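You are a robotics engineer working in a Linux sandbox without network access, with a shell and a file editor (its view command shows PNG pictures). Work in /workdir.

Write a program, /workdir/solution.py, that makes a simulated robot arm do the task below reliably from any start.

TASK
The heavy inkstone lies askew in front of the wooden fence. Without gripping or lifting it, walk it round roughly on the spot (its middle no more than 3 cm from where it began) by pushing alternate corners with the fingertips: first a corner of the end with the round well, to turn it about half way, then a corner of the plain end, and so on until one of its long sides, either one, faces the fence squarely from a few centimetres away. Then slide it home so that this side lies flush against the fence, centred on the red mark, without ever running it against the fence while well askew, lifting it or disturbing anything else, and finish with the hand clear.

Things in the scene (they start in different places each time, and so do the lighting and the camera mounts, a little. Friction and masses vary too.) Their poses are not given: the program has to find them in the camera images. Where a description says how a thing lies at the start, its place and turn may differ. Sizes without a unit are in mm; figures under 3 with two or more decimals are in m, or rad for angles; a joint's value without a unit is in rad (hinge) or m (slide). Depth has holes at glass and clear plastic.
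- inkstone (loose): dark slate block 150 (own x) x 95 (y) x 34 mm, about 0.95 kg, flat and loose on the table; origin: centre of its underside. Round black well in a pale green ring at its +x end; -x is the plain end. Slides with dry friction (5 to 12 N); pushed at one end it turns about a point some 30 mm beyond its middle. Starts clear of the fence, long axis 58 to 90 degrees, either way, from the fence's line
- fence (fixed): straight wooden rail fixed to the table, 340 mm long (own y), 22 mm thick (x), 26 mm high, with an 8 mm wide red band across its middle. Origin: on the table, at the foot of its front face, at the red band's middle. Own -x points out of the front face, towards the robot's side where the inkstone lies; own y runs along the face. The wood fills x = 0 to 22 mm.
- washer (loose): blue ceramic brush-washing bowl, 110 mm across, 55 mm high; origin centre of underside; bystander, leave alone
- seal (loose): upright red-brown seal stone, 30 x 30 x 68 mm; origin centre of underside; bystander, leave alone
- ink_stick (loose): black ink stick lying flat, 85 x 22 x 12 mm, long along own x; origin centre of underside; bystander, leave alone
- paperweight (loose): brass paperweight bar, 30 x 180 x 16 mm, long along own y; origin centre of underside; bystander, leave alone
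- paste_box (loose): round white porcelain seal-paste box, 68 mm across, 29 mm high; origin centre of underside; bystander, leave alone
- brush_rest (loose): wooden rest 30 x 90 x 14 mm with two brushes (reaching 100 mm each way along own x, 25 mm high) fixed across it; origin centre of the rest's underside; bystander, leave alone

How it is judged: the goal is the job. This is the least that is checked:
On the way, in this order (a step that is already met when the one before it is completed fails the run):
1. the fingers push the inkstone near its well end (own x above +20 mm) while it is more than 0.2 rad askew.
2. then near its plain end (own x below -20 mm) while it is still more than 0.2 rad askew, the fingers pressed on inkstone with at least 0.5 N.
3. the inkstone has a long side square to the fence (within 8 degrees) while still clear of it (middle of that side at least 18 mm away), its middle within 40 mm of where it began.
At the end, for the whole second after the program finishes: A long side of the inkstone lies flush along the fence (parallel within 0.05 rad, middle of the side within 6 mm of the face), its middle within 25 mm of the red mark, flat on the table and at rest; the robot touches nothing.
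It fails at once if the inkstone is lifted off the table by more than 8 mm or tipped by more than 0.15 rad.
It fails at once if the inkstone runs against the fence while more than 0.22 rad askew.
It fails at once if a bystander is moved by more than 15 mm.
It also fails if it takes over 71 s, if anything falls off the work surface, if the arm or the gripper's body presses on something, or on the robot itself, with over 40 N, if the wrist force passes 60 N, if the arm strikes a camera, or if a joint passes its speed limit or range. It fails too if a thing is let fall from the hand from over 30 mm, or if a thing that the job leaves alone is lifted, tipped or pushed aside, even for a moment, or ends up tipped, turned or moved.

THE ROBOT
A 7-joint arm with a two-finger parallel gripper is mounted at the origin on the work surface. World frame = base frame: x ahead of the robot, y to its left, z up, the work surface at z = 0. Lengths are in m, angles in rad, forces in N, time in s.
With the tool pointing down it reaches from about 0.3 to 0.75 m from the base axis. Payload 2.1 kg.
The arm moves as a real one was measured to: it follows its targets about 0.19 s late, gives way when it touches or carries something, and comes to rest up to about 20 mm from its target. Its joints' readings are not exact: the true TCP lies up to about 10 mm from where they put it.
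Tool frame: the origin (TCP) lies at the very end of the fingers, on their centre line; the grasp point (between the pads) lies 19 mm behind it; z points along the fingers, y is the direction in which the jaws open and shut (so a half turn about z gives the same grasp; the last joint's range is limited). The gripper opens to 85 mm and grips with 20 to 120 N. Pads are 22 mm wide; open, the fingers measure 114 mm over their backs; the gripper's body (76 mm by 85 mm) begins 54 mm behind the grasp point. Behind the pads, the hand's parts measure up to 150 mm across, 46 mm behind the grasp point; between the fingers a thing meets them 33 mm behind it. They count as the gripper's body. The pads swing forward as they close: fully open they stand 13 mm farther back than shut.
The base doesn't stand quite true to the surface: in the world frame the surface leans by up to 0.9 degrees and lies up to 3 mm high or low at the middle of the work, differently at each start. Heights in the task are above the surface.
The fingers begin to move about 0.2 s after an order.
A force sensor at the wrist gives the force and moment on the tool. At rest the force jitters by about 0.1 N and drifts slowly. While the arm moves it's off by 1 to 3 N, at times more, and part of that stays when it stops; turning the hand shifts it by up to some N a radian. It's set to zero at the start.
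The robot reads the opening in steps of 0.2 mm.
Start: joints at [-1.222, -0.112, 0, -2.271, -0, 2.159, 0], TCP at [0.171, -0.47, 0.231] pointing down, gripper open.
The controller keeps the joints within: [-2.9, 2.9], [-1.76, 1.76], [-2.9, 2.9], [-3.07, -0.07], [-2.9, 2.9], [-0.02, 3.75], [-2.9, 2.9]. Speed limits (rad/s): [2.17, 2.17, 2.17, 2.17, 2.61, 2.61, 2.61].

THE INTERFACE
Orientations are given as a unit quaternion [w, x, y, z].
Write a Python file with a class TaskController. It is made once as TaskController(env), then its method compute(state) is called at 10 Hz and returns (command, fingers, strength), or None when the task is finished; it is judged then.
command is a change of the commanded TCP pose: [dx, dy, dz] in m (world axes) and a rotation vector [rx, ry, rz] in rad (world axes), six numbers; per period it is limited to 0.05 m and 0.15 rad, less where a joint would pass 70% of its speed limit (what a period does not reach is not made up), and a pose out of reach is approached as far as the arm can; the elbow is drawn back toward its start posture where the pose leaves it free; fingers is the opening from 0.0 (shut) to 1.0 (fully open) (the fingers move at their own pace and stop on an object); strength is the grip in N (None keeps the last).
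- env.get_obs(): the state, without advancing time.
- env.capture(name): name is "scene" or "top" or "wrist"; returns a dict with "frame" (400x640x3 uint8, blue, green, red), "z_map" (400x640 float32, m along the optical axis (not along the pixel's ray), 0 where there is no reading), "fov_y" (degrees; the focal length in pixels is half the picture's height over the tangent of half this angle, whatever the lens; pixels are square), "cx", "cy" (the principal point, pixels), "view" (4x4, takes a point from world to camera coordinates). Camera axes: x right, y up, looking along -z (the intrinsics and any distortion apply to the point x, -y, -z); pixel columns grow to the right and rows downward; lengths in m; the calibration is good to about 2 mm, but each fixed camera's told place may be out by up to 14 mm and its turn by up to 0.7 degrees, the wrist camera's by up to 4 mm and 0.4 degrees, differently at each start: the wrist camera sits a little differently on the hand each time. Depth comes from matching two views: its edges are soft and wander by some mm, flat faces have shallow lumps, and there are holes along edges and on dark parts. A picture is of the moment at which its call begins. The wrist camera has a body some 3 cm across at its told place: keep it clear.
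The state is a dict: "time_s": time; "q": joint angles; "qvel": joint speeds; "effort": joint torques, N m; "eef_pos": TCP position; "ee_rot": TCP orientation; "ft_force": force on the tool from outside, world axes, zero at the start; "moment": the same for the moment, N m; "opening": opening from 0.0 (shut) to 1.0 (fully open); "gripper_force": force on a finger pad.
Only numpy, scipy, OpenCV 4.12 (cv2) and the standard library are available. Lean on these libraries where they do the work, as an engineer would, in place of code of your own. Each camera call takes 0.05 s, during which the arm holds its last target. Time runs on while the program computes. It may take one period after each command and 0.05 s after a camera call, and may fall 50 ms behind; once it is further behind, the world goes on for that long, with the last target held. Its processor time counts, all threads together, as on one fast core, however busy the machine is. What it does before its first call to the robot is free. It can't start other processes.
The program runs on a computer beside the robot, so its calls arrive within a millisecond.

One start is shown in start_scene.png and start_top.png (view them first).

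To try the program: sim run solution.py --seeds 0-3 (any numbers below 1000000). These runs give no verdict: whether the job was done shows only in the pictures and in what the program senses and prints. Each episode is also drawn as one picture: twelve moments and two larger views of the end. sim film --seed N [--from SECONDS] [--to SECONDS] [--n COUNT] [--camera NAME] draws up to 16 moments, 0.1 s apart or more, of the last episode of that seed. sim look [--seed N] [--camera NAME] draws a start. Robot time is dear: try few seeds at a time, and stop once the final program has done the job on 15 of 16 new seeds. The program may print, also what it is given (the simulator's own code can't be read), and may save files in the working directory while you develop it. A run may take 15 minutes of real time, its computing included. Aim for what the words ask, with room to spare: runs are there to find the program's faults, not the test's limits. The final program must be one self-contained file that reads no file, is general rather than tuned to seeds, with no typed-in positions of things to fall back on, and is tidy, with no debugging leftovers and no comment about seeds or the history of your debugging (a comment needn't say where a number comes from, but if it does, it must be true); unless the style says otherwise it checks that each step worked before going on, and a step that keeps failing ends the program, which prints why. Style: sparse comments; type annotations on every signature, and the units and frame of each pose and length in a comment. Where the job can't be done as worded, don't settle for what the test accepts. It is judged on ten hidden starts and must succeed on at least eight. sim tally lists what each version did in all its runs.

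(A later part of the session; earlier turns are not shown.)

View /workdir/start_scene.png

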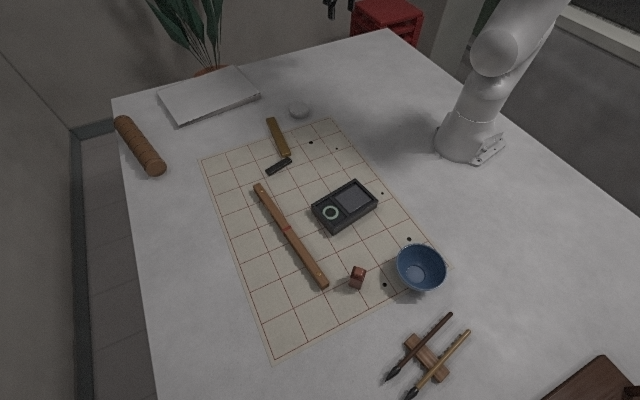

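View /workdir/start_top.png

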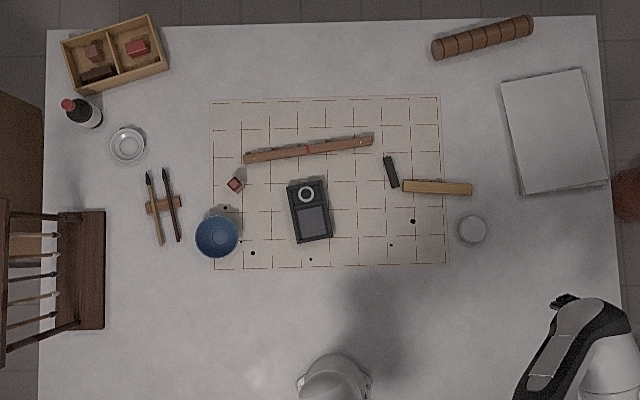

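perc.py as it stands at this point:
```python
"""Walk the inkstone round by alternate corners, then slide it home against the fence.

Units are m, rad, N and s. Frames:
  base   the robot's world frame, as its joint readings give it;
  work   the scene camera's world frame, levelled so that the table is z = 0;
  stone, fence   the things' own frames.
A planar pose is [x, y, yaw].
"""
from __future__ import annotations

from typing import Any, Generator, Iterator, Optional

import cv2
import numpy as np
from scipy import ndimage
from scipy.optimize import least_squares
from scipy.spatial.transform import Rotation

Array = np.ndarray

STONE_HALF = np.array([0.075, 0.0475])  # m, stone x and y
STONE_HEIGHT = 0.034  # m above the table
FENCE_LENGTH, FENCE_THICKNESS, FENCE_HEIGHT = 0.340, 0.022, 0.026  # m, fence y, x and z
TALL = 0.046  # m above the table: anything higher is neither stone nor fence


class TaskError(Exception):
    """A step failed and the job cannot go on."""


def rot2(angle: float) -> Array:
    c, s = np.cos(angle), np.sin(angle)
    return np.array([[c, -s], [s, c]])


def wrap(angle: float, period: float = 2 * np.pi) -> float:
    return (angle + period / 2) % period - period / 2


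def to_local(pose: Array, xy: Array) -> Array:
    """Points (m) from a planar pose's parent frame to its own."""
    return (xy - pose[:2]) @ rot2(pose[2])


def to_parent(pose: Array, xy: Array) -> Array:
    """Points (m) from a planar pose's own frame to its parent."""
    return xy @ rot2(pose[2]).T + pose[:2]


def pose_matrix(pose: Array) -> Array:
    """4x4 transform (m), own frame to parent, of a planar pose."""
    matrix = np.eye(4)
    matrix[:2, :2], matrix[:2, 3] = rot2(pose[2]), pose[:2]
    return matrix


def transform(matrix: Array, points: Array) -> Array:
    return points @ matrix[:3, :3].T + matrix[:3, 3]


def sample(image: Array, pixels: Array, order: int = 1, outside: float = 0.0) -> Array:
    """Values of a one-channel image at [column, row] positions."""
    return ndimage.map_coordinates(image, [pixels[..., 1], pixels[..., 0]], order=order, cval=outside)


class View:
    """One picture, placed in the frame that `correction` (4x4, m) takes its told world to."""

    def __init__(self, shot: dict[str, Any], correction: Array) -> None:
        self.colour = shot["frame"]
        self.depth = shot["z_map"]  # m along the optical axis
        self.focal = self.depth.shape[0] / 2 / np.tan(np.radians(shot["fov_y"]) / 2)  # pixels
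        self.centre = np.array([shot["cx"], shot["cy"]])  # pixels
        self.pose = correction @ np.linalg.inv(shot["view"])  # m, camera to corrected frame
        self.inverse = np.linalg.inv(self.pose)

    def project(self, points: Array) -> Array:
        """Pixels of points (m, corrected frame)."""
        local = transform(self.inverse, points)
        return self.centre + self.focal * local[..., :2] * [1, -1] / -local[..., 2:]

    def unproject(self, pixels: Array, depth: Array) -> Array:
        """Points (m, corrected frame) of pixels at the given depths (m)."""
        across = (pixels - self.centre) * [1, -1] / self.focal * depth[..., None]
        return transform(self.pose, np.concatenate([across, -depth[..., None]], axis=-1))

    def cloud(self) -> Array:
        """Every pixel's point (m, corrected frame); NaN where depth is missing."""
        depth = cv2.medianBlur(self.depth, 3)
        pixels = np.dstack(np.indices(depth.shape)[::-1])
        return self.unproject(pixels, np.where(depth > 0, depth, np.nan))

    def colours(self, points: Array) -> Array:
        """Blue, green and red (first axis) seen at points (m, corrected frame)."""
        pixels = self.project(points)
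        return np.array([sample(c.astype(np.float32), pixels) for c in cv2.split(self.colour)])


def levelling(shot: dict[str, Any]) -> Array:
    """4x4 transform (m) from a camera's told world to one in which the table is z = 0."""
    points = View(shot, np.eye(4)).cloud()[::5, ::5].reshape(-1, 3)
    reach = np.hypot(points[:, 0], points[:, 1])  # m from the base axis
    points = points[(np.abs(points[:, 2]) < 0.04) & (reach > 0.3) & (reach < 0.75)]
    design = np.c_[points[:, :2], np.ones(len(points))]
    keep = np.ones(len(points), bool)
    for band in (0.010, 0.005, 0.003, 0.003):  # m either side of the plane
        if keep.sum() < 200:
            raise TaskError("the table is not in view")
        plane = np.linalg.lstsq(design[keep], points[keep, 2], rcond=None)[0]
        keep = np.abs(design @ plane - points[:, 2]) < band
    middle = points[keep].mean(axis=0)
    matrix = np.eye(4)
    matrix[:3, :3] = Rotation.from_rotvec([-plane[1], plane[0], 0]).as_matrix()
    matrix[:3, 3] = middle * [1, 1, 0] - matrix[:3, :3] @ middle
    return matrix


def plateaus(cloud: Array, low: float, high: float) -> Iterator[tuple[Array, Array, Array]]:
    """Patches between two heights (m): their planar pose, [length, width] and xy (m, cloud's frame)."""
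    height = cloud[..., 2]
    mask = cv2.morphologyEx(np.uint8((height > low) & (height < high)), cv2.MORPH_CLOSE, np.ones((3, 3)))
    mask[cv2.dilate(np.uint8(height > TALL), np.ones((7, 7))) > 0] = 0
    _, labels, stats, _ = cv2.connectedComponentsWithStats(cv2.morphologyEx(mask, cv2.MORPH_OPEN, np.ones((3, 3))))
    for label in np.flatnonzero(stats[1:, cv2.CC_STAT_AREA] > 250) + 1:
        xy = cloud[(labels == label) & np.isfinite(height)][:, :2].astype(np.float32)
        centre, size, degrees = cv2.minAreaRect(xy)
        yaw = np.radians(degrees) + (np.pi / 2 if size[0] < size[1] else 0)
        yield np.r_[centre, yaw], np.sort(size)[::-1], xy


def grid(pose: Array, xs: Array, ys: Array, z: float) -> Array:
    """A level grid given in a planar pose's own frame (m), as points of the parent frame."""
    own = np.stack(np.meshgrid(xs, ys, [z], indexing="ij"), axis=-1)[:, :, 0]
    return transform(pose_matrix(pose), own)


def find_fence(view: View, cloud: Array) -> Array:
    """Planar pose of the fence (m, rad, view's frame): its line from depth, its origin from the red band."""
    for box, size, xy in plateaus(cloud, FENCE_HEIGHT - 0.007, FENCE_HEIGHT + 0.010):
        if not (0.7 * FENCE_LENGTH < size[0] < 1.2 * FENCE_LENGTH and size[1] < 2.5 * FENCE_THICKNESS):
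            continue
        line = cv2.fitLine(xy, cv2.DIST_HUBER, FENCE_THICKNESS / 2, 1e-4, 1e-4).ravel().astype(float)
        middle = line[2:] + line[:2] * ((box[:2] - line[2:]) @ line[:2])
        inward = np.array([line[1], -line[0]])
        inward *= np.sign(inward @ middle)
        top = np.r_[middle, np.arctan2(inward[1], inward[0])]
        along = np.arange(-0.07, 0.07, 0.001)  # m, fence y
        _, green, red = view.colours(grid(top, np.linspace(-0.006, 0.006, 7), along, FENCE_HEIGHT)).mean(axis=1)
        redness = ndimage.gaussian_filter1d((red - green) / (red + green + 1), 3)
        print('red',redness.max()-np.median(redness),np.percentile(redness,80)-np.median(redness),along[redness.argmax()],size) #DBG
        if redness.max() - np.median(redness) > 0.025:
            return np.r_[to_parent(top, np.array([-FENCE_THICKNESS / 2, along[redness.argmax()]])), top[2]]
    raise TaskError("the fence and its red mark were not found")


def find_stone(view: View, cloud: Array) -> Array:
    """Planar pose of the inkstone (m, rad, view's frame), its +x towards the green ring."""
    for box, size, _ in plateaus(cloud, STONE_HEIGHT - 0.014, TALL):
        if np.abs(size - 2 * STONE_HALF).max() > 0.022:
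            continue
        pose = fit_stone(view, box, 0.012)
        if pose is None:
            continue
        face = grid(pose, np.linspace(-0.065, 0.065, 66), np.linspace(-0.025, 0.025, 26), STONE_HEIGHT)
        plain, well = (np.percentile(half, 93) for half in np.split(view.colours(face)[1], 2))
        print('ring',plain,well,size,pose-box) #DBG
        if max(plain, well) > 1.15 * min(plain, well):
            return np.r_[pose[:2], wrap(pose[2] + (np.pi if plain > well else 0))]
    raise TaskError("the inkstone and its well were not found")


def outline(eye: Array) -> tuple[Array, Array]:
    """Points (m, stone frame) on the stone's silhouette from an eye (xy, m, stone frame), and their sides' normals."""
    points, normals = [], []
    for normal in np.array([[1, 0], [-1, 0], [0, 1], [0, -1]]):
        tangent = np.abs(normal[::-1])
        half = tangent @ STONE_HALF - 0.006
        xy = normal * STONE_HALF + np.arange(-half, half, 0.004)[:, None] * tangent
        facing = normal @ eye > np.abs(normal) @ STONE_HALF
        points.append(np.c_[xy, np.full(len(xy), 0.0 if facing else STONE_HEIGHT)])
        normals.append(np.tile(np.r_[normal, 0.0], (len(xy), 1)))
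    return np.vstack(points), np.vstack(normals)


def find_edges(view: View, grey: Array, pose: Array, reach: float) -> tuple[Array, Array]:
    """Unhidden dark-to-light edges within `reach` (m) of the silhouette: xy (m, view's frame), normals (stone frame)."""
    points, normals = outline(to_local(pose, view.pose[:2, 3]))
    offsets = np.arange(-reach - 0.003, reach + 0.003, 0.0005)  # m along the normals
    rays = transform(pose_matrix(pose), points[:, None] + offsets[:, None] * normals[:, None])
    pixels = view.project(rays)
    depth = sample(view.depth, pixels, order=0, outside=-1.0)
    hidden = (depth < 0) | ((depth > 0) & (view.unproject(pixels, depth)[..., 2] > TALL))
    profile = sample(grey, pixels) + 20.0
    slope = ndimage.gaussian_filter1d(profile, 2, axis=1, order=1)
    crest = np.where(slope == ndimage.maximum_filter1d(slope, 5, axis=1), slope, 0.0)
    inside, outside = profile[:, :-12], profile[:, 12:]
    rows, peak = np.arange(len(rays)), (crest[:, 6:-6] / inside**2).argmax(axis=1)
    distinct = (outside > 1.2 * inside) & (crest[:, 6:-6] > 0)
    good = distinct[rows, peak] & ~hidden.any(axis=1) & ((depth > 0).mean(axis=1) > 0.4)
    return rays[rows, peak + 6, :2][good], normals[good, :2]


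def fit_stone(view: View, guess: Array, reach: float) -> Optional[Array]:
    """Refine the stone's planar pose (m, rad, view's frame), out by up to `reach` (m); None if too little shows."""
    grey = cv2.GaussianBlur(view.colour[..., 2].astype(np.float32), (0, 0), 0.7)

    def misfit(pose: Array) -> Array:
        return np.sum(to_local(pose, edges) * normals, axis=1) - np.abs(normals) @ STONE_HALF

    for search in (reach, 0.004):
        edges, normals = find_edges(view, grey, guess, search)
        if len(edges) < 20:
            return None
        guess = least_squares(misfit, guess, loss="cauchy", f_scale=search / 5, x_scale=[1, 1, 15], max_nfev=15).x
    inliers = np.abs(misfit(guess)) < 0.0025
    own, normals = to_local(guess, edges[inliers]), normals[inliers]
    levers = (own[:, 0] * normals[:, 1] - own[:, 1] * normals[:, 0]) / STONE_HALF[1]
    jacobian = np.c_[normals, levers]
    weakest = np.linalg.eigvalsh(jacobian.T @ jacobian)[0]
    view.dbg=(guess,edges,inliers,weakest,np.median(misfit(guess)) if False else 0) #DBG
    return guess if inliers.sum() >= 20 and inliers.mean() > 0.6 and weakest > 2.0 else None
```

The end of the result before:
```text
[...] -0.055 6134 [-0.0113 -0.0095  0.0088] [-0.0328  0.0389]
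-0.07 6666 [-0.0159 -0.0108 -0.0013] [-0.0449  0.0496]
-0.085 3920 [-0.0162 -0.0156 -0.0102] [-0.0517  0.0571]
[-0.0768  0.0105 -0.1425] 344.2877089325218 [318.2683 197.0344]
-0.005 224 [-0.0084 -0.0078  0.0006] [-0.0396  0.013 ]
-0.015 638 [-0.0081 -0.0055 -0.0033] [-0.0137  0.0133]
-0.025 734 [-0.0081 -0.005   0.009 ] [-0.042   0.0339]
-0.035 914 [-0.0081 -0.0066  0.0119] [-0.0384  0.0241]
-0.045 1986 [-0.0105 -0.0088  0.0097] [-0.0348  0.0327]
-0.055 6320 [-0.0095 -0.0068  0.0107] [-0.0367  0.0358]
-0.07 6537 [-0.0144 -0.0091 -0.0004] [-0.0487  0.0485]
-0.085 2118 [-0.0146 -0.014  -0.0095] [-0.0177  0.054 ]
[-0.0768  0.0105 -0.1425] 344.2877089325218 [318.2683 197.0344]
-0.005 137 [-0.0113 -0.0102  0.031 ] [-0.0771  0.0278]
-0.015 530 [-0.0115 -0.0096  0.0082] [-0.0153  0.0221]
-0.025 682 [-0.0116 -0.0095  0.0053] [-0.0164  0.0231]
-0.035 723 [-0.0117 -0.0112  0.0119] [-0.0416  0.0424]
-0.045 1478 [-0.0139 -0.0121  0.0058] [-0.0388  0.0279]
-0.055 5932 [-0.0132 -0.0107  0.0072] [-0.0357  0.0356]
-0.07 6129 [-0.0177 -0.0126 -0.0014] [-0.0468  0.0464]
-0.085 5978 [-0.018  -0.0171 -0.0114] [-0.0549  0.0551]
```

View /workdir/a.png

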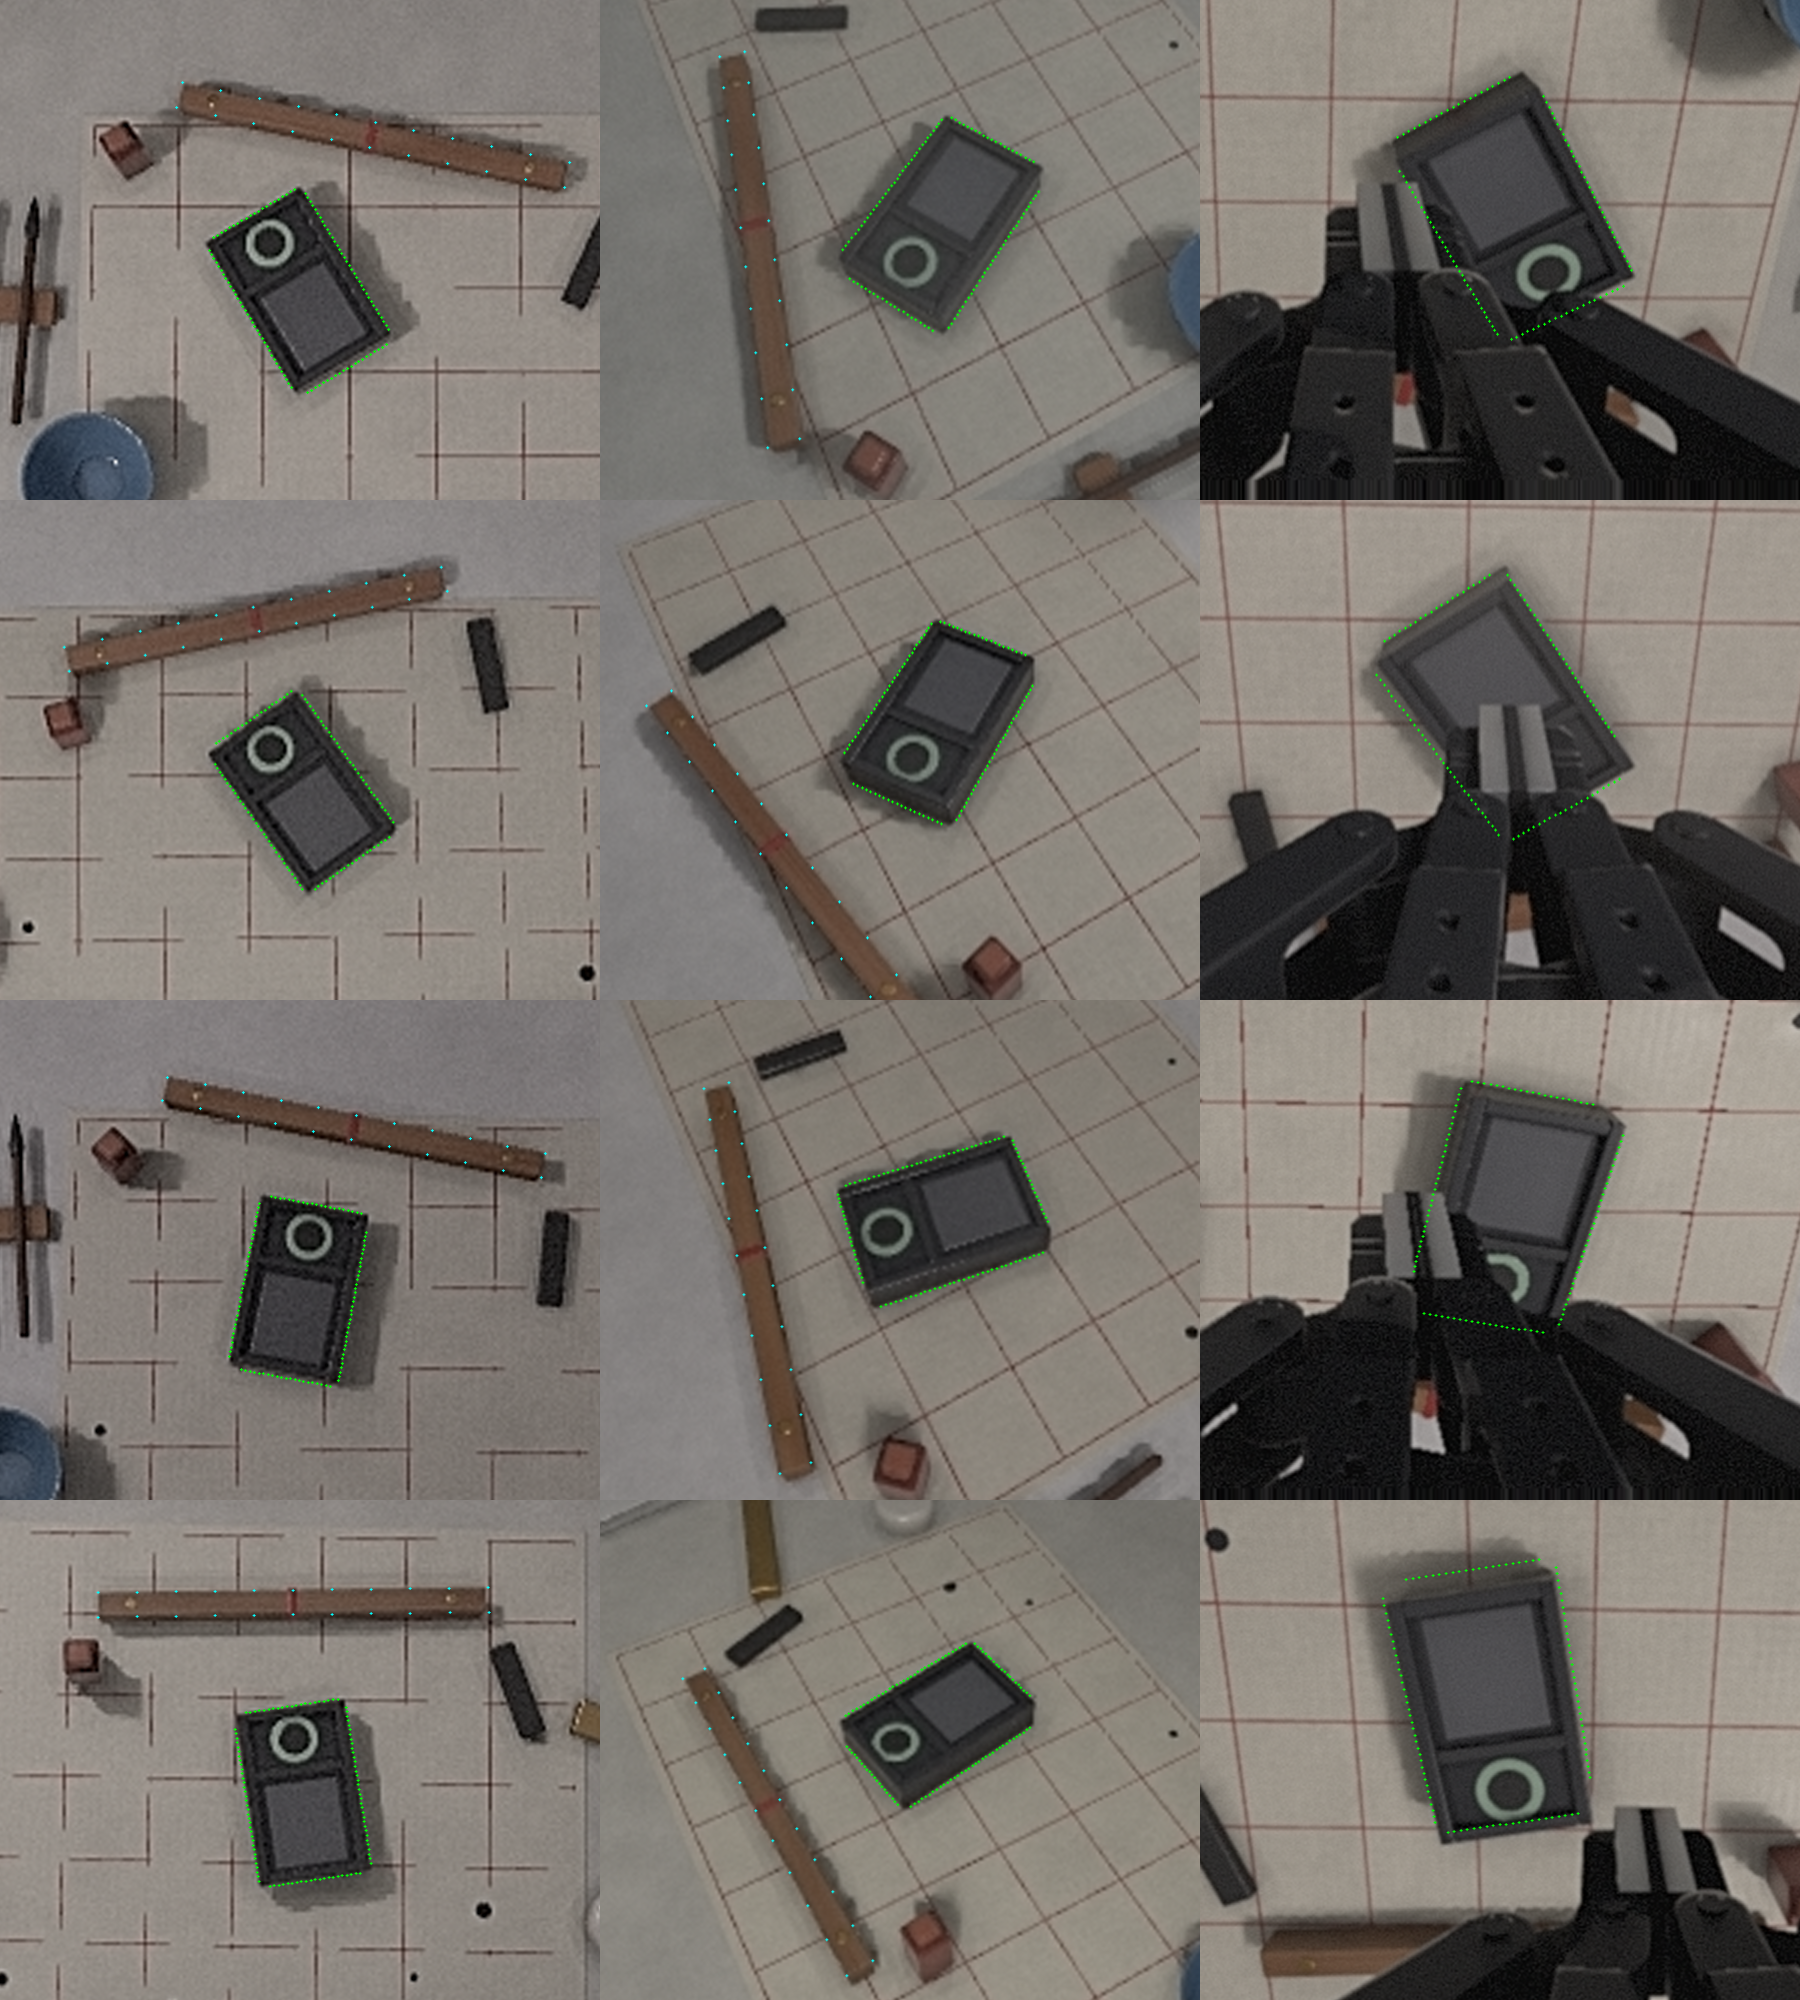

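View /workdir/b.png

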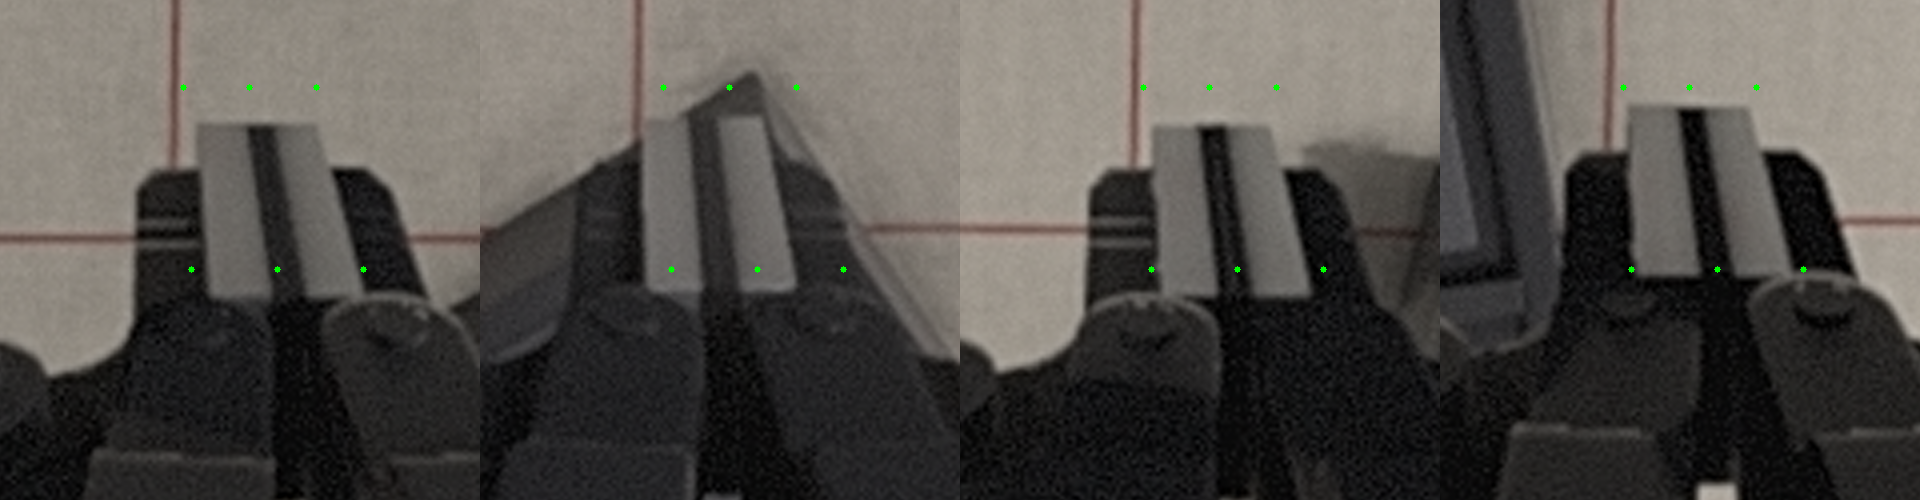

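```bash
cd /workdir; python3 - <<'E'
s=open('perc.py').read()
s=s.replace("/ inside**2)","/ inside)").replace("fit_stone(view, box, 0.012)","fit_stone(view, box, 0.009)")
s=s.replace("> 1.15 * min(plain, well):","> 1.2 * min(plain, well):")
s=s.replace('''neither stone nor fence
''','''neither stone nor fence

PUSH_HEIGHT, TRAVEL_HEIGHT, LOOK_HEIGHT = 0.013, 0.060, 0.200  # m, fingertips above the table
TIP_RADIUS = 0.014  # m, the shut fingertips about the tool's z axis
STANDOFF = 0.012  # m between the fingertips and the stone's side as they go down
LEVER = 0.059  # m, stone x at which a corner is pushed
PIVOT = 0.030  # m, stone x beyond the middle about which it then turns
MAX_DRIFT = 0.030  # m that the stone's middle may stray over the table while it is walked
SQUARE = 0.06  # rad from the fence's line that counts as square
MAX_SLANT = 0.30  # sideways travel per unit of forward travel asked of fingertip friction
SPREAD, STROKE = 0.060, 0.085  # m, tool y: the jaws' opening for the slide, and the full one
SPREAD_SETBACK = 0.005  # m, tool z: how far the pads stand back at that opening
ARM_LAG = 0.25  # s from a command until the arm has followed it
SEAT_FORCE, MAX_FORCE = 6.0, 28.0  # N above sliding friction to seat the stone; N allowed in any push
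DEADLINE = 67.0  # s, leaving time to withdraw the hand
''').replace("Array = np.ndarray\n","""Array = np.ndarray
Command = tuple[Array, float, Optional[float]]
Steps = Generator[Command, None, None]
""")
open('perc.py','w').write(s)
E
cat > ctl.py <<'E'


def box_distance(xy: Array, half: Array) -> Array:
    """Signed distances (m) of points from a centred rectangle with half sizes `half` (m), in its own frame."""
    excess = np.abs(xy) - half
    return np.linalg.norm(np.maximum(excess, 0), axis=-1) + np.minimum(excess.max(axis=-1), 0)


def limited(vector: Array, length: float) -> Array:
    return vector * min(1.0, length / max(np.linalg.norm(vector), 1e-9))


def corner_station(end: int, sense: int, standoff: float) -> Array:
    """Fingertip xy (m, stone frame), `standoff` (m) off the side, to turn the well (+1) or plain (-1) end in `sense`."""
    return end * np.array([LEVER, -sense * (STONE_HALF[1] + TIP_RADIUS + standoff)])


class Scene:
    """What the cameras know of the stone, the fence and the bystanders."""

    def __init__(self, env: Any) -> None:
        self.env = env
        shot = env.capture("scene")
        self.corrections = {"scene": levelling(shot)}  # 4x4, m, each camera's told world to work
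        view = View(shot, self.corrections["scene"])
        cloud = view.cloud()
        self.fence = find_fence(view, cloud)  # planar pose, m and rad, work frame
        self.stone = find_stone(view, cloud)  # planar pose, m and rad, work frame
        self.origin = self.stone[:2].copy()  # m, work frame
        self.misses = 0
        raised = ndimage.binary_opening((cloud[..., 2] > 0.007) & (cloud[..., 2] < 0.10))
        points = cloud[raised & (np.linalg.norm(cloud[..., :2] - self.origin, axis=-1) < 0.25)]
        off_stone = box_distance(to_local(self.stone, points[:, :2]), STONE_HALF) > 0.015
        self.obstacles = points[off_stone]  # m, work frame; the fence is among them

    def register(self, camera: str) -> bool:
        """Tie another camera to the work frame by the table and the resting stone."""
        shot = self.env.capture(camera)
        try:
            level = levelling(shot)
            view = View(shot, level)
            cloud = view.cloud()
            cloud[np.linalg.norm(cloud[..., :2] - self.stone[:2], axis=-1) > 0.16] = np.nan
            seen = find_stone(view, cloud)
        except TaskError:
            return False
        if abs(wrap(seen[2] - self.stone[2])) > 0.08:
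            return False
        print('reg',camera,seen-self.stone,level[2]@np.r_[seen[:2],0,1]) #DBG
        self.corrections[camera] = pose_matrix(self.stone) @ np.linalg.inv(pose_matrix(seen)) @ level
        return True

    def track(self) -> bool:
        """Update the stone's pose from the first camera that sees enough of it."""
        for camera, correction in self.corrections.items():
            pose = fit_stone(View(self.env.capture(camera), correction), self.stone, 0.009 + 0.002 * self.misses)
            if pose is not None:
                self.cam=camera #DBG
                self.stone, self.misses = pose, 0
                return True
        self.misses += 1
        self.cam='MISS' #DBG
        if self.misses > 6:
            raise TaskError("lost sight of the inkstone")
        return False

    @property
    def skew(self) -> float:
        """Angle (rad) from the fence's line to the stone's long axis."""
        return wrap(self.stone[2] - self.fence[2] - np.pi / 2, np.pi)

    @property
    def gap(self) -> float:
        """Distance (m, fence x) from the stone's nearest corner to the fence's face."""
        extent = STONE_HALF @ np.abs([np.sin(self.skew), np.cos(self.skew)])
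        return -to_local(self.fence, self.stone[:2])[0] - extent

    @property
    def offset(self) -> float:
        """Position (m, fence y) of the stone's middle."""
        return to_local(self.fence, self.stone[:2])[1]

    @property
    def drift(self) -> Array:
        """Displacement (m, work frame) of the stone's middle since the start."""
        return self.stone[:2] - self.origin

    def is_home(self) -> bool:
        return self.gap < 0.004 and abs(self.skew) < 0.03 and abs(self.offset) < 0.010

    def hand_clearance(self, xy: Array, opening: float) -> float:
        """Room (m) around the lowered hand at xy (m, work frame), its jaws `opening` (m) apart."""
        own = to_local(np.r_[xy, self.fence[2]], self.obstacles[:, :2])
        rise = self.obstacles[:, 2] - PUSH_HEIGHT  # m above the fingertips
        half_x = np.interp(rise, [0.03, 0.07], [0.011, 0.020])  # m, tool frame
        half_y = np.interp(rise, [0.03, 0.07], [0.015, 0.048]) + opening / 2
        return box_distance(own, np.c_[half_x, half_y]).min()

    def turn_clearance(self, turn: float) -> float:
        """Least room (m) left around stone and hand by a walk through `turn` (rad)."""
        pose, room = self.stone, []
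        for end in (1, -1):
            pivot = np.array([-end * PIVOT, 0.0])  # m, stone frame
            room.append(self.hand_clearance(to_parent(pose, corner_station(end, np.sign(turn), STANDOFF)), 0.0))
            for _ in range(4):
                about = np.r_[to_parent(pose, pivot), pose[2] + turn / 8]
                pose = np.r_[to_parent(about, -pivot), about[2]]
                room.append(box_distance(to_local(pose, self.obstacles[:, :2]), STONE_HALF).min())
                room.append(self.hand_clearance(to_parent(pose, corner_station(end, np.sign(turn), 0.0)), 0.0))
        print('room',turn,np.round(room,3)) #DBG
        return min(room)

    def choose_turn(self) -> float:
        """The turn (rad) that squares the stone: the short way round unless that is cramped."""
        ways = (-self.skew, np.copysign(np.pi, self.skew) - self.skew)
        return min(ways, key=lambda turn: abs(turn) + 100 * max(0.0, 0.015 - self.turn_clearance(turn)))


class Arm:
    """Leads the downward-pointing TCP along a reference, trimming out the arm's sag."""

    def __init__(self, state: dict[str, Any]) -> None:
        self.state = state
        self.frame = np.eye(4)  # m, base to work
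        self.reference = self.position  # m, work frame
        self.heading = self.orientation.as_euler("xyz")[2]  # rad, tool x in the work frame
        self.opening = 0.0  # m between the jaws
        self.tare = np.zeros(3)  # N, base frame
        self.history = [np.r_[state["time_s"], self.reference, self.heading]]

    @property
    def position(self) -> Array:
        """The TCP (m, work frame)."""
        return transform(self.frame, np.asarray(self.state["eef_pos"]))

    @property
    def orientation(self) -> Rotation:
        """Tool to work frame."""
        return Rotation.from_matrix(self.frame[:3, :3]) * Rotation.from_quat(np.roll(self.state["ee_rot"], -1))

    @property
    def force(self) -> Array:
        """Force (N, work frame) on the tool since it was last zeroed."""
        return self.frame[:3, :3] @ (self.state["ft_force"] - self.tare)

    def zero_force(self) -> None:
        self.tare = np.array(self.state["ft_force"])

    def set_frame(self, frame: Array) -> None:
        """Adopt a new base-to-work transform (4x4, m) while at rest."""
        change = frame @ np.linalg.inv(self.frame)
        self.frame, self.reference = frame, transform(change, self.reference)
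        self.heading += np.arctan2(change[1, 0], change[0, 0])
        self.history = [np.r_[self.state["time_s"], self.reference, self.heading]]

    def step(self, shift: Array, turn: float = 0.0, loaded: bool = False) -> Command:
        """Move the reference by `shift` (m, work frame) and `turn` (rad); under load the arm may give way sideways."""
        now = self.state["time_s"]
        times, *tracks = np.transpose(self.history)
        due = np.array([np.interp(now - ARM_LAG, times, track) for track in tracks])
        lag = due[:3] - self.position
        twist = (Rotation.from_euler("xyz", [np.pi, 0, due[3]]) * self.orientation.inv()).as_rotvec()
        steady = np.ptp(tracks[:3], axis=1).max() < 0.035
        gain = 0.25 if steady else 0.0
        trim = gain * limited(lag * ([0, 0, 1] if loaded else 1), 0.012)
        self.reference, self.heading = self.reference + shift, self.heading + turn
        self.history = self.history[-4:] + [np.r_[now, self.reference, self.heading]]
        to_base = self.frame[:3, :3].T
        change = np.r_[to_base @ (shift + trim), to_base @ (gain * limited(twist, 0.06) + [0, 0, turn])]
        return change, self.opening / STROKE, 80.0

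    def push(self, shift: Array) -> Command:
        """One level step (m, work frame) against the stone."""
        if np.linalg.norm(self.force) > MAX_FORCE:
            raise TaskError("the push met too much resistance")
        return self.step(np.r_[shift, 0.0], loaded=True)

    def move(self, goal: Array, pace: float, heading: Optional[float] = None, loaded: bool = False) -> Steps:
        """Ease to `goal` (m, work frame) and `heading` (rad) at a mean `pace` (m per period)."""
        shift = goal - self.reference
        turn = 0.0 if heading is None else wrap(heading - self.heading)
        count = int(np.ceil(max(np.linalg.norm(shift) / pace, abs(turn) / 0.08, 1)))
        for share in np.diff(1 - np.cos(np.linspace(0, np.pi, count + 1))) / 2:
            yield self.step(share * shift, share * turn, loaded)

    def settle(self, tolerance: float) -> Steps:
        """Wait until the TCP rests within `tolerance` (m) of its reference."""
        for _ in range(15):
            before = self.position
            yield self.step(np.zeros(3))
            error = np.linalg.norm(self.position - self.reference)
            if error < tolerance and np.linalg.norm(self.position - before) < tolerance / 2:
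                return
        if error > 0.008:
            raise TaskError(f"the arm stays {1000 * error:.0f} mm from its target")

    def rise(self, height: float) -> Steps:
        """Go straight up to at least `height` (m, work frame)."""
        if self.reference[2] < height:
            yield from self.move(np.r_[self.reference[:2], height], 0.015)
            for _ in range(5):
                if self.position[2] > height - 0.02:
                    break
                yield self.step(np.zeros(3))


class TaskController:
    def __init__(self, env: Any) -> None:
        self.env = env
        self.arm = Arm(env.get_obs())
        self.scene: Scene
        self.pushing: Optional[Array] = None  # unit xy, work frame: direction of the push under way
        self.steps = self.run()

    def compute(self, state: dict[str, Any]) -> Optional[Command]:
        self.arm.state = state
        return next(self.steps, None)

    def run(self) -> Steps:
        try:
            for stage in (self.survey, self.walk, self.bring_home):
                for command in stage():
                    yield command
                    if self.arm.state["time_s"] > DEADLINE:
                        raise TaskError("out of time")
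            scene = self.scene
            print(f"Home: gap {1000 * scene.gap:.1f} mm, {1000 * scene.offset:.1f} mm off the mark, "
                  f"skew {scene.skew:.3f} rad")
        except TaskError as error:
            print(f"Stopped: {error}")
            yield from self.release()
        yield from self.arm.rise(2 * TRAVEL_HEIGHT)

    def survey(self) -> Steps:
        """Find the things, then tie the robot's frame to theirs through the wrist camera."""
        arm = self.arm
        for tries_left in reversed(range(4)):
            try:
                scene = self.scene = Scene(self.env)
                break
            except TaskError:
                if not tries_left:
                    raise
                yield arm.step(np.zeros(3))
        yield arm.step(np.zeros(3))
        scene.register("top")
        lookout = to_parent(np.r_[scene.origin, scene.fence[2]], np.array([0.035, 0.0]))  # m, work frame
        yield from arm.move(np.r_[lookout, LOOK_HEIGHT], 0.028, scene.fence[2])
        for extra in (0.0, 0.02, 0.04, 0.04):  # m higher, for a wider view
            yield from arm.rise(LOOK_HEIGHT + extra)
            yield from arm.settle(0.002)
            if scene.register("wrist"):
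                arm.set_frame(scene.corrections["wrist"])
                return
        raise TaskError("the wrist camera did not find the inkstone")

    def look(self) -> Steps:
        while not self.scene.track():
            yield self.arm.step(np.zeros(3), loaded=self.pushing is not None)

    def approach(self, xy: Array, opening: float) -> Steps:
        """Cross over the stone and lower the fingertips at xy (m, work frame), `opening` (m) apart."""
        arm, scene = self.arm, self.scene
        print('approach',round(arm.state['time_s'],1),'room',round(scene.hand_clearance(xy, opening),3)) #DBG
        if scene.hand_clearance(xy, opening) < 0.003:
            raise TaskError("there is no room for the hand beside the inkstone")
        arm.opening = opening
        yield from arm.move(np.r_[xy, TRAVEL_HEIGHT], 0.018, scene.fence[2])
        yield from arm.settle(0.003)
        arm.zero_force()
        for command in arm.move(np.r_[xy, PUSH_HEIGHT - (SPREAD_SETBACK if opening else 0.0)], 0.006):
            yield command
            if arm.force[2] > 9.0:
                raise TaskError("the fingertips came down on something")
        yield from arm.settle(0.003)
        if abs(arm.state["opening"] * STROKE - opening) > 0.008:
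            raise TaskError("the jaws did not reach their opening")
        arm.zero_force()

    def release(self) -> Steps:
        """Back off the stone before rising, so that the fingers don't drag it up."""
        arm = self.arm
        if self.pushing is not None:
            clear = arm.position[:2] - 0.008 * self.pushing  # m, work frame
            self.pushing = None
            yield from arm.move(np.r_[clear, arm.reference[2]], 0.008, loaded=True)
            yield arm.step(np.zeros(3), loaded=True)
        yield from arm.rise(TRAVEL_HEIGHT)

    def walk(self) -> Steps:
        """Turn the stone square by alternate corners, the well end first and half way."""
        scene = self.scene
        turn = scene.choose_turn()
        square = scene.stone[2] + turn  # rad, work frame
        goal, end = square - turn / 2, 1
        for _ in range(6):
            yield from self.push_corner(end, goal)
            yield from self.release()
            yield from self.look()
            print('walked',np.degrees(scene.skew).round(1),scene.drift,round(scene.gap,4),round(scene.offset,4)) #DBG
            if abs(square - scene.stone[2]) < SQUARE:
                if np.linalg.norm(scene.drift) > MAX_DRIFT:
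                    raise TaskError("the inkstone strayed from its spot")
                return
            goal, end = square, -end
        raise TaskError("the inkstone would not turn square")

    def push_corner(self, end: int, goal: float) -> Steps:
        """Push the well (+1) or plain (-1) end until the stone's yaw is `goal` (rad, work frame) or it strays."""
        arm, scene = self.arm, self.scene
        start = scene.stone[2]
        sense = 1 if goal > start else -1
        yield from self.approach(to_parent(scene.stone, corner_station(end, sense, STANDOFF)), 0.0)
        for _ in range(80):
            yield from self.look()
            outward, inward = end * rot2(scene.stone[2]).T * [[1], [sense]]
            self.pushing = inward
            to_turn = (sense * (goal - scene.stone[2]) - 0.015) * (LEVER + PIVOT)  # m of fingertip travel
            to_stray = (MAX_DRIFT - 0.004 - np.linalg.norm(scene.drift)) * (LEVER + PIVOT) / PIVOT
            remaining = min(to_turn, to_stray) if scene.drift @ inward > 0 else to_turn
            if remaining < 0:
                return
            if scene.gap < 0.010:
                raise TaskError("the inkstone came too near the fence while askew")
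            pace = np.clip(0.2 * remaining, 0.001, 0.004)  # m per period
            swing = (STONE_HALF[1] + TIP_RADIUS) / (LEVER + PIVOT) if abs(scene.stone[2] - start) > 0.015 else 0.0
            creep = LEVER - (arm.position[:2] - scene.stone[:2]) @ outward  # m along the stone's side
            yield arm.push(pace * inward + (pace * swing + np.clip(0.15 * creep, -0.002, 0.002)) * outward)
        raise TaskError("the inkstone does not turn when pushed")

    def bring_home(self) -> Steps:
        scene = self.scene
        for _ in range(3):
            if abs(scene.offset) > 0.005 + MAX_SLANT * max(scene.gap - 0.030, 0.0):
                yield from self.shunt()
                yield from self.release()
                yield from self.look()
                print('shunted',np.degrees(scene.skew).round(1),round(scene.gap,4),round(scene.offset,4)) #DBG
            yield from self.slide()
            yield from self.release()
            yield from self.look()
            if scene.is_home():
                return
        raise TaskError("the inkstone would not lie flush at the mark")

    def shunt(self) -> Steps:
        """Push the stone by one end, along the fence, until it is opposite the mark."""
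        arm, scene = self.arm, self.scene
        side = np.sign(scene.offset)
        ahead, left = -side * rot2(scene.fence[2] + np.pi / 2).T
        axis = rot2(scene.skew) @ ahead
        yield from self.approach(scene.stone[:2] - (STONE_HALF[0] + TIP_RADIUS + STANDOFF) * axis, 0.0)
        self.pushing = ahead
        for _ in range(70):
            yield from self.look()
            remaining = side * scene.offset - 0.002  # m, fence y
            if remaining < 0 or abs(scene.skew) > 2 * SQUARE:
                return
            steer = np.clip(4 * scene.skew, -MAX_SLANT, MAX_SLANT)
            yield arm.push(np.clip(0.25 * remaining, 0.0015, 0.004) * (ahead + steer * left))
        raise TaskError("the inkstone does not move along the fence")

    def slide(self) -> Steps:
        """Push the long side with both fingertips, spread, towards the mark until the fence stops the stone."""
        arm, scene = self.arm, self.scene
        ahead, left = rot2(scene.fence[2]).T
        behind = STONE_HALF[1] + TIP_RADIUS + STANDOFF  # m, fence x
        yield from self.approach(scene.stone[:2] - behind * ahead, SPREAD)
        self.pushing = ahead
        start, drags = scene.gap, []
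        for _ in range(100):
            yield from self.look()
            resistance = -arm.force[:2] @ ahead  # N
            if 0.006 < scene.gap < start - 0.003:
                drags.append(resistance)
            if scene.gap < 0.005 and resistance > (np.median(drags) if drags else 12.0) + SEAT_FORCE:
                return
            if scene.gap < 0.020 and abs(scene.skew) > 0.16:
                raise TaskError("the inkstone slewed on its way to the fence")
            slant = np.clip(-scene.offset / max(scene.gap - 0.015, 0.020), -MAX_SLANT, MAX_SLANT)
            yield arm.push(np.clip(0.2 * scene.gap, 0.0015, 0.005) * (ahead + slant * (scene.gap > 0.005) * left))
        raise TaskError("the inkstone does not reach the fence")
E
cat > dbg.py <<'E'


import pickle
np.set_printoptions(precision=4,suppress=True,linewidth=200)
_T=TaskController
class _E:
    def __init__(s,e): s.e=e; s.shots=[]; s.k=0
    def get_obs(s): return s.e.get_obs()
    def capture(s,n):
        c=s.e.capture(n); s.shots.append((s.k,n,c)); return c
class TaskController(_T):
    def __init__(s,env):
        s.E=_E(env); s.rows=[]; super().__init__(s.E)
    def compute(s,st):
        s.E.k=len(s.rows); n0=len(s.E.shots)
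        r=super().compute(st)
        g=s.steps; names=[]
        if hasattr(s,'scene'):
            sc=s.scene;a=s.arm
            s.rows.append(dict(t=st['time_s'],p=a.position,ref=a.reference,f=a.force,stone=sc.stone,skew=sc.skew,gap=sc.gap,off=sc.offset,drift=np.linalg.norm(sc.drift),cam=getattr(sc,'cam','') if len(s.E.shots)>n0 else '',eul=(a.orientation*Rotation.from_euler('xyz',[np.pi,0,a.heading]).inv()).as_rotvec(),push=s.pushing is not None))
        if r is None:
            i=int(s.E.shots[0][2]['frame'].sum())%100000
            if s.rows:
                R=s.rows;k=next((j for j,x in enumerate(R) if abs(x['skew'])<.03),len(R)-1)
                cams=[x['cam'] for x in R]
                print('ID',i,'skew0 %.0f'%np.degrees(R[0]['skew']),'maxdrift %.1f'%(1000*max(x['drift'] for x in R[:k+1])),'mingap %.0f'%(1000*min(x['gap'] for x in R[:k+1])),'zmin %.1f'%(1000*min(x['p'][2] for x in R)),{c:cams.count(c) for c in set(cams) if c})
            else: print('ID',i)
            pickle.dump((s.rows,s.E.shots,s.scene.corrections if s.rows else None,s.scene.fence if s.rows else None),open(f'd/r{i}.pkl','wb'))
        return r
E
cat > build.sh <<'E'
cat perc.py ctl.py dbg.py > dev.py; cat perc.py ctl.py | grep -v '#DBG' > solution.py
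E
cat > show.py <<'E'
import sys,pickle
from perc import *
np.set_printoptions(precision=1,suppress=True,linewidth=200,floatmode='fixed')
R,S,C,F=pickle.load(open(f'd/r{sys.argv[1]}.pkl','rb'))
a,b,st=(float(sys.argv[2]),float(sys.argv[3]),int(sys.argv[4])) if len(sys.argv)>2 else (0,99,1)
for r in R[::st]:
    if a<=r['t']<=b: print('%.2f'%r['t'],'tip',1000*to_local(r['stone'],r['p'][:2]),'z%.1f'%(1000*r['p'][2]),'e',1000*(r['ref']-r['p']),'F',r['f'],'sk%.1f g%.1f o%.1f d%.1f'%(np.degrees(r['skew']),1000*r['gap'],1000*r['off'],1000*r['drift']),np.degrees(r['eul']),r['cam'])
E
sh build.sh; df -h . | tail -1; sim run dev.py --seeds 2
```

```text
/dev/vda        252G  2.2G   79G   3% /
seed 2: ran (5.65 s)
  peaks (forces smoothed over 0.04 s; joint_speed as a share of its limit): {'wrist_N': 1.23, 'joint_speed': 0.32}
  printed:
    red 0.13996972 0.005348623 0.0010000000000000564 [0.3425 0.0225]
    ring 115.595245 68.927055 [0.153  0.1026] [ 0.0012  0.0023 -0.0026]
    ring 122.37492 63.234917 [0.1516 0.0969] [-0.0019  0.0005  0.0109]
    reg top [ 0.0161 -0.0078  0.005 ] -0.012738846238358116
    ring 167.1246 92.330795 [0.1556 0.0993] [-0.0023  0.001   0.0058]
    reg wrist [ 0.0177 -0.0155 -0.004 ] -0.005814686886811839
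    room 1.5620304047309506 [-0.002  0.013  0.005  0.008  0.025  0.001  0.046 -0.002  0.054  0.08  -0.004  0.05  -0.003  0.032 -0.002  0.015  0.     0.003]
    room -1.5795622488588426 [ 0.06   0.003  0.061 -0.008  0.054 -0.023  0.049 -0.025  0.028  0.022 -0.027  0.045 -0.03   0.064 -0.027  0.081 -0.024  0.095]
    approach 4.3 room -0.002
    Stopped: there is no room for the hand beside the inkstone
    ID 47551 skew0 -89 maxdrift 0.0 mingap 66 zmin 190.8 {}
seed 2 drawn, picture: /workdir/pics/film_5_2.png
1 run
```

```bash
cd /workdir; cat > t4.py <<'E'
import pickle,sys
from solution import *
R,S,C,F=pickle.load(open(f'd/r{sys.argv[1]}.pkl','rb'))
class E:
    def capture(s,n): return S[0][2]
sc=Scene(E())
im=np.zeros((600,600,3),'uint8')
for p in sc.obstacles:
    u=300-1000*(p[:2]-sc.origin); cv2.circle(im,(int(u[1]),int(u[0])),1,(255,int(p[2]*3500),0),-1)
for p in transform(pose_matrix(sc.stone),outline(np.zeros(2))[0]):
    u=300-1000*(p[:2]-sc.origin); cv2.circle(im,(int(u[1]),int(u[0])),1,(0,0,255),-1)
o=sc.obstacles; print(o[np.linalg.norm(o[:,:2]-sc.origin,axis=1)<.12].round(3))
cv2.imwrite('b.png',np.hstack([im,cv2.resize(S[-1][2]['frame'],(960,600))]))
E
python3 t4.py 47551
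```

View /workdir/b.png

```text
[[0.485 0.058 0.009]
 [0.482 0.06  0.009]
 [0.523 0.052 0.007]
 [0.538 0.048 0.007]
 [0.536 0.049 0.007]
 [0.533 0.05  0.007]
 [0.531 0.051 0.007]
 [0.547 0.048 0.011]
 [0.56  0.045 0.008]
 [0.583 0.039 0.007]
 [0.628 0.034 0.007]
 [0.626 0.035 0.007]]
```

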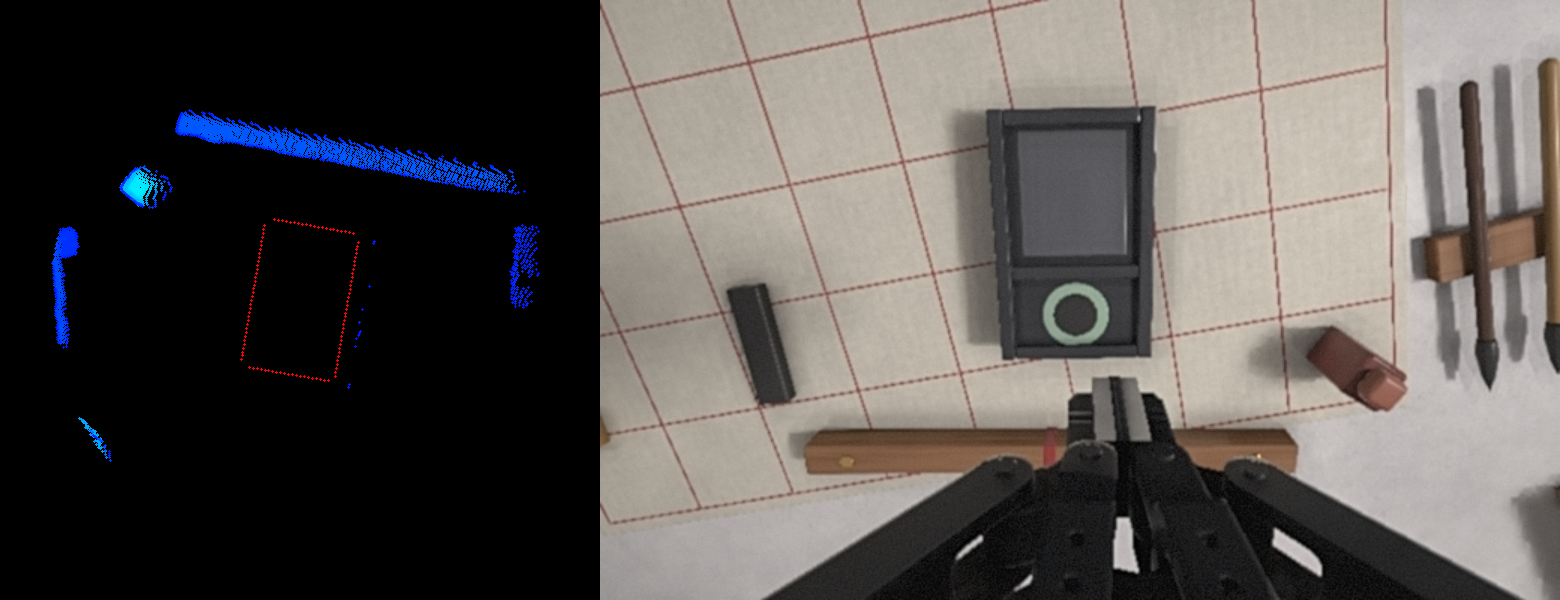

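```bash
cd /workdir; python3 - <<'E'
s=open('ctl.py').read()
a=s.index("        points = cloud[raised");b=s.index("\n    def register")
s=s[:a]+'''        blobs = ndimage.label(raised)[0]
        distance = box_distance(to_local(self.stone, cloud[..., :2]), STONE_HALF)  # m from the stone
        stone_and_smear = np.isin(blobs, np.unique(blobs[distance < 0.005])) & (distance < 0.028)
        self.obstacles = cloud[raised & ~stone_and_smear & (distance < 0.18)]  # m, work frame; the fence too
'''+s[b:]
s=s.replace("np.array([0.035, 0.0])","np.array([0.050, 0.0])")
open('ctl.py','w').write(s)
E
sh build.sh; sim run dev.py --seeds 2; python3 show.py $(ls -t d | head -1 | tr -dc 0-9)
```

```text
seed 2: stopped at 35.05 s: the program stopped with an error, or used up its computing time (35.05 s)
  peaks (forces smoothed over 0.04 s; joint_speed as a share of its limit): {'wrist_N': 12.75, 'joint_speed': 0.35}
  printed:
    Traceback (most recent call last):
      File "/workdir/dev.py", line 648, in compute
        pickle.dump((s.rows,s.E.shots,s.scene.corrections if s.rows else None,s.scene.fence if s.rows else None),open(f'd/r{i}.pkl','wb'))
        ~~~~~~~~~~~^^^^^^^^^^^^^^^^^^^^^^^^^^^^^^^^^^^^^^^^^^^^^^^^^^^^^^^^^^^^^^^^^^^^^^^^^^^^^^^^^^^^^^^^^^^^^^^^^^^^^^^^^^^^^^^^^^^^^^^
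    OSError: [Errno 27] File too large
    red 0.13996972 0.005348623 0.0010000000000000564 [0.3425 0.0225]
    ring 115.595245 68.927055 [0.153  0.1026] [ 0.0012  0.0023 -0.0026]
    ring 122.37492 63.234917 [0.1516 0.0969] [-0.0019  0.0005  0.0109]
    reg top [ 0.0161 -0.0078  0.005 ] -0.012738846238358116
    ring 165.01228 92.042046 [0.1564 0.0999] [-0.0019  0.0006  0.0055]
    reg wrist [ 0.0179 -0.0157 -0.0038] -0.005577763632557401
    room 1.5620304047309506 [0.071 0.059 0.061 0.057 0.054 0.058 0.052 0.064 0.054 0.134 0.065 0.166 0.07  0.187 0.072 0.185 0.065 0.165]
    room -1.5795622488588426 [0.06  0.059 0.061 0.057 0.054 0.058 0.052 0.063 0.054 0.191 0.064 0.171 0.068 0.159 0.073 0.152 0.081 0.142]
    approach 4.3 room 0.071
    walked -59.9 [0.0003 0.0267] 0.0568 0.0452
    approach 13.4 room 0.114
    walked 0.2 [ 0.0135 -0.0147] 0.0774 0.0068
    approach 24.7 room 0.168
    Home: gap -1.3 mm, -0.9 mm off the mark, skew 0.003 rad
    ID 47551 skew0 -89 maxdrift 26.7 mingap 57 zmin -3.8 {'scene': 104}
seed 2 drawn, picture: /workdir/pics/film_6_2.png
1 run
Traceback (most recent call last):
  File "/workdir/show.py", line 4, in <module>
    R,S,C,F=pickle.load(open(f'd/r{sys.argv[1]}.pkl','rb'))
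            ~~~~~~~~~~~^^^^^^^^^^^^^^^^^^^^^^^^^^^^^^^^^^^^
_pickle.UnpicklingError: pickle data was truncated
```

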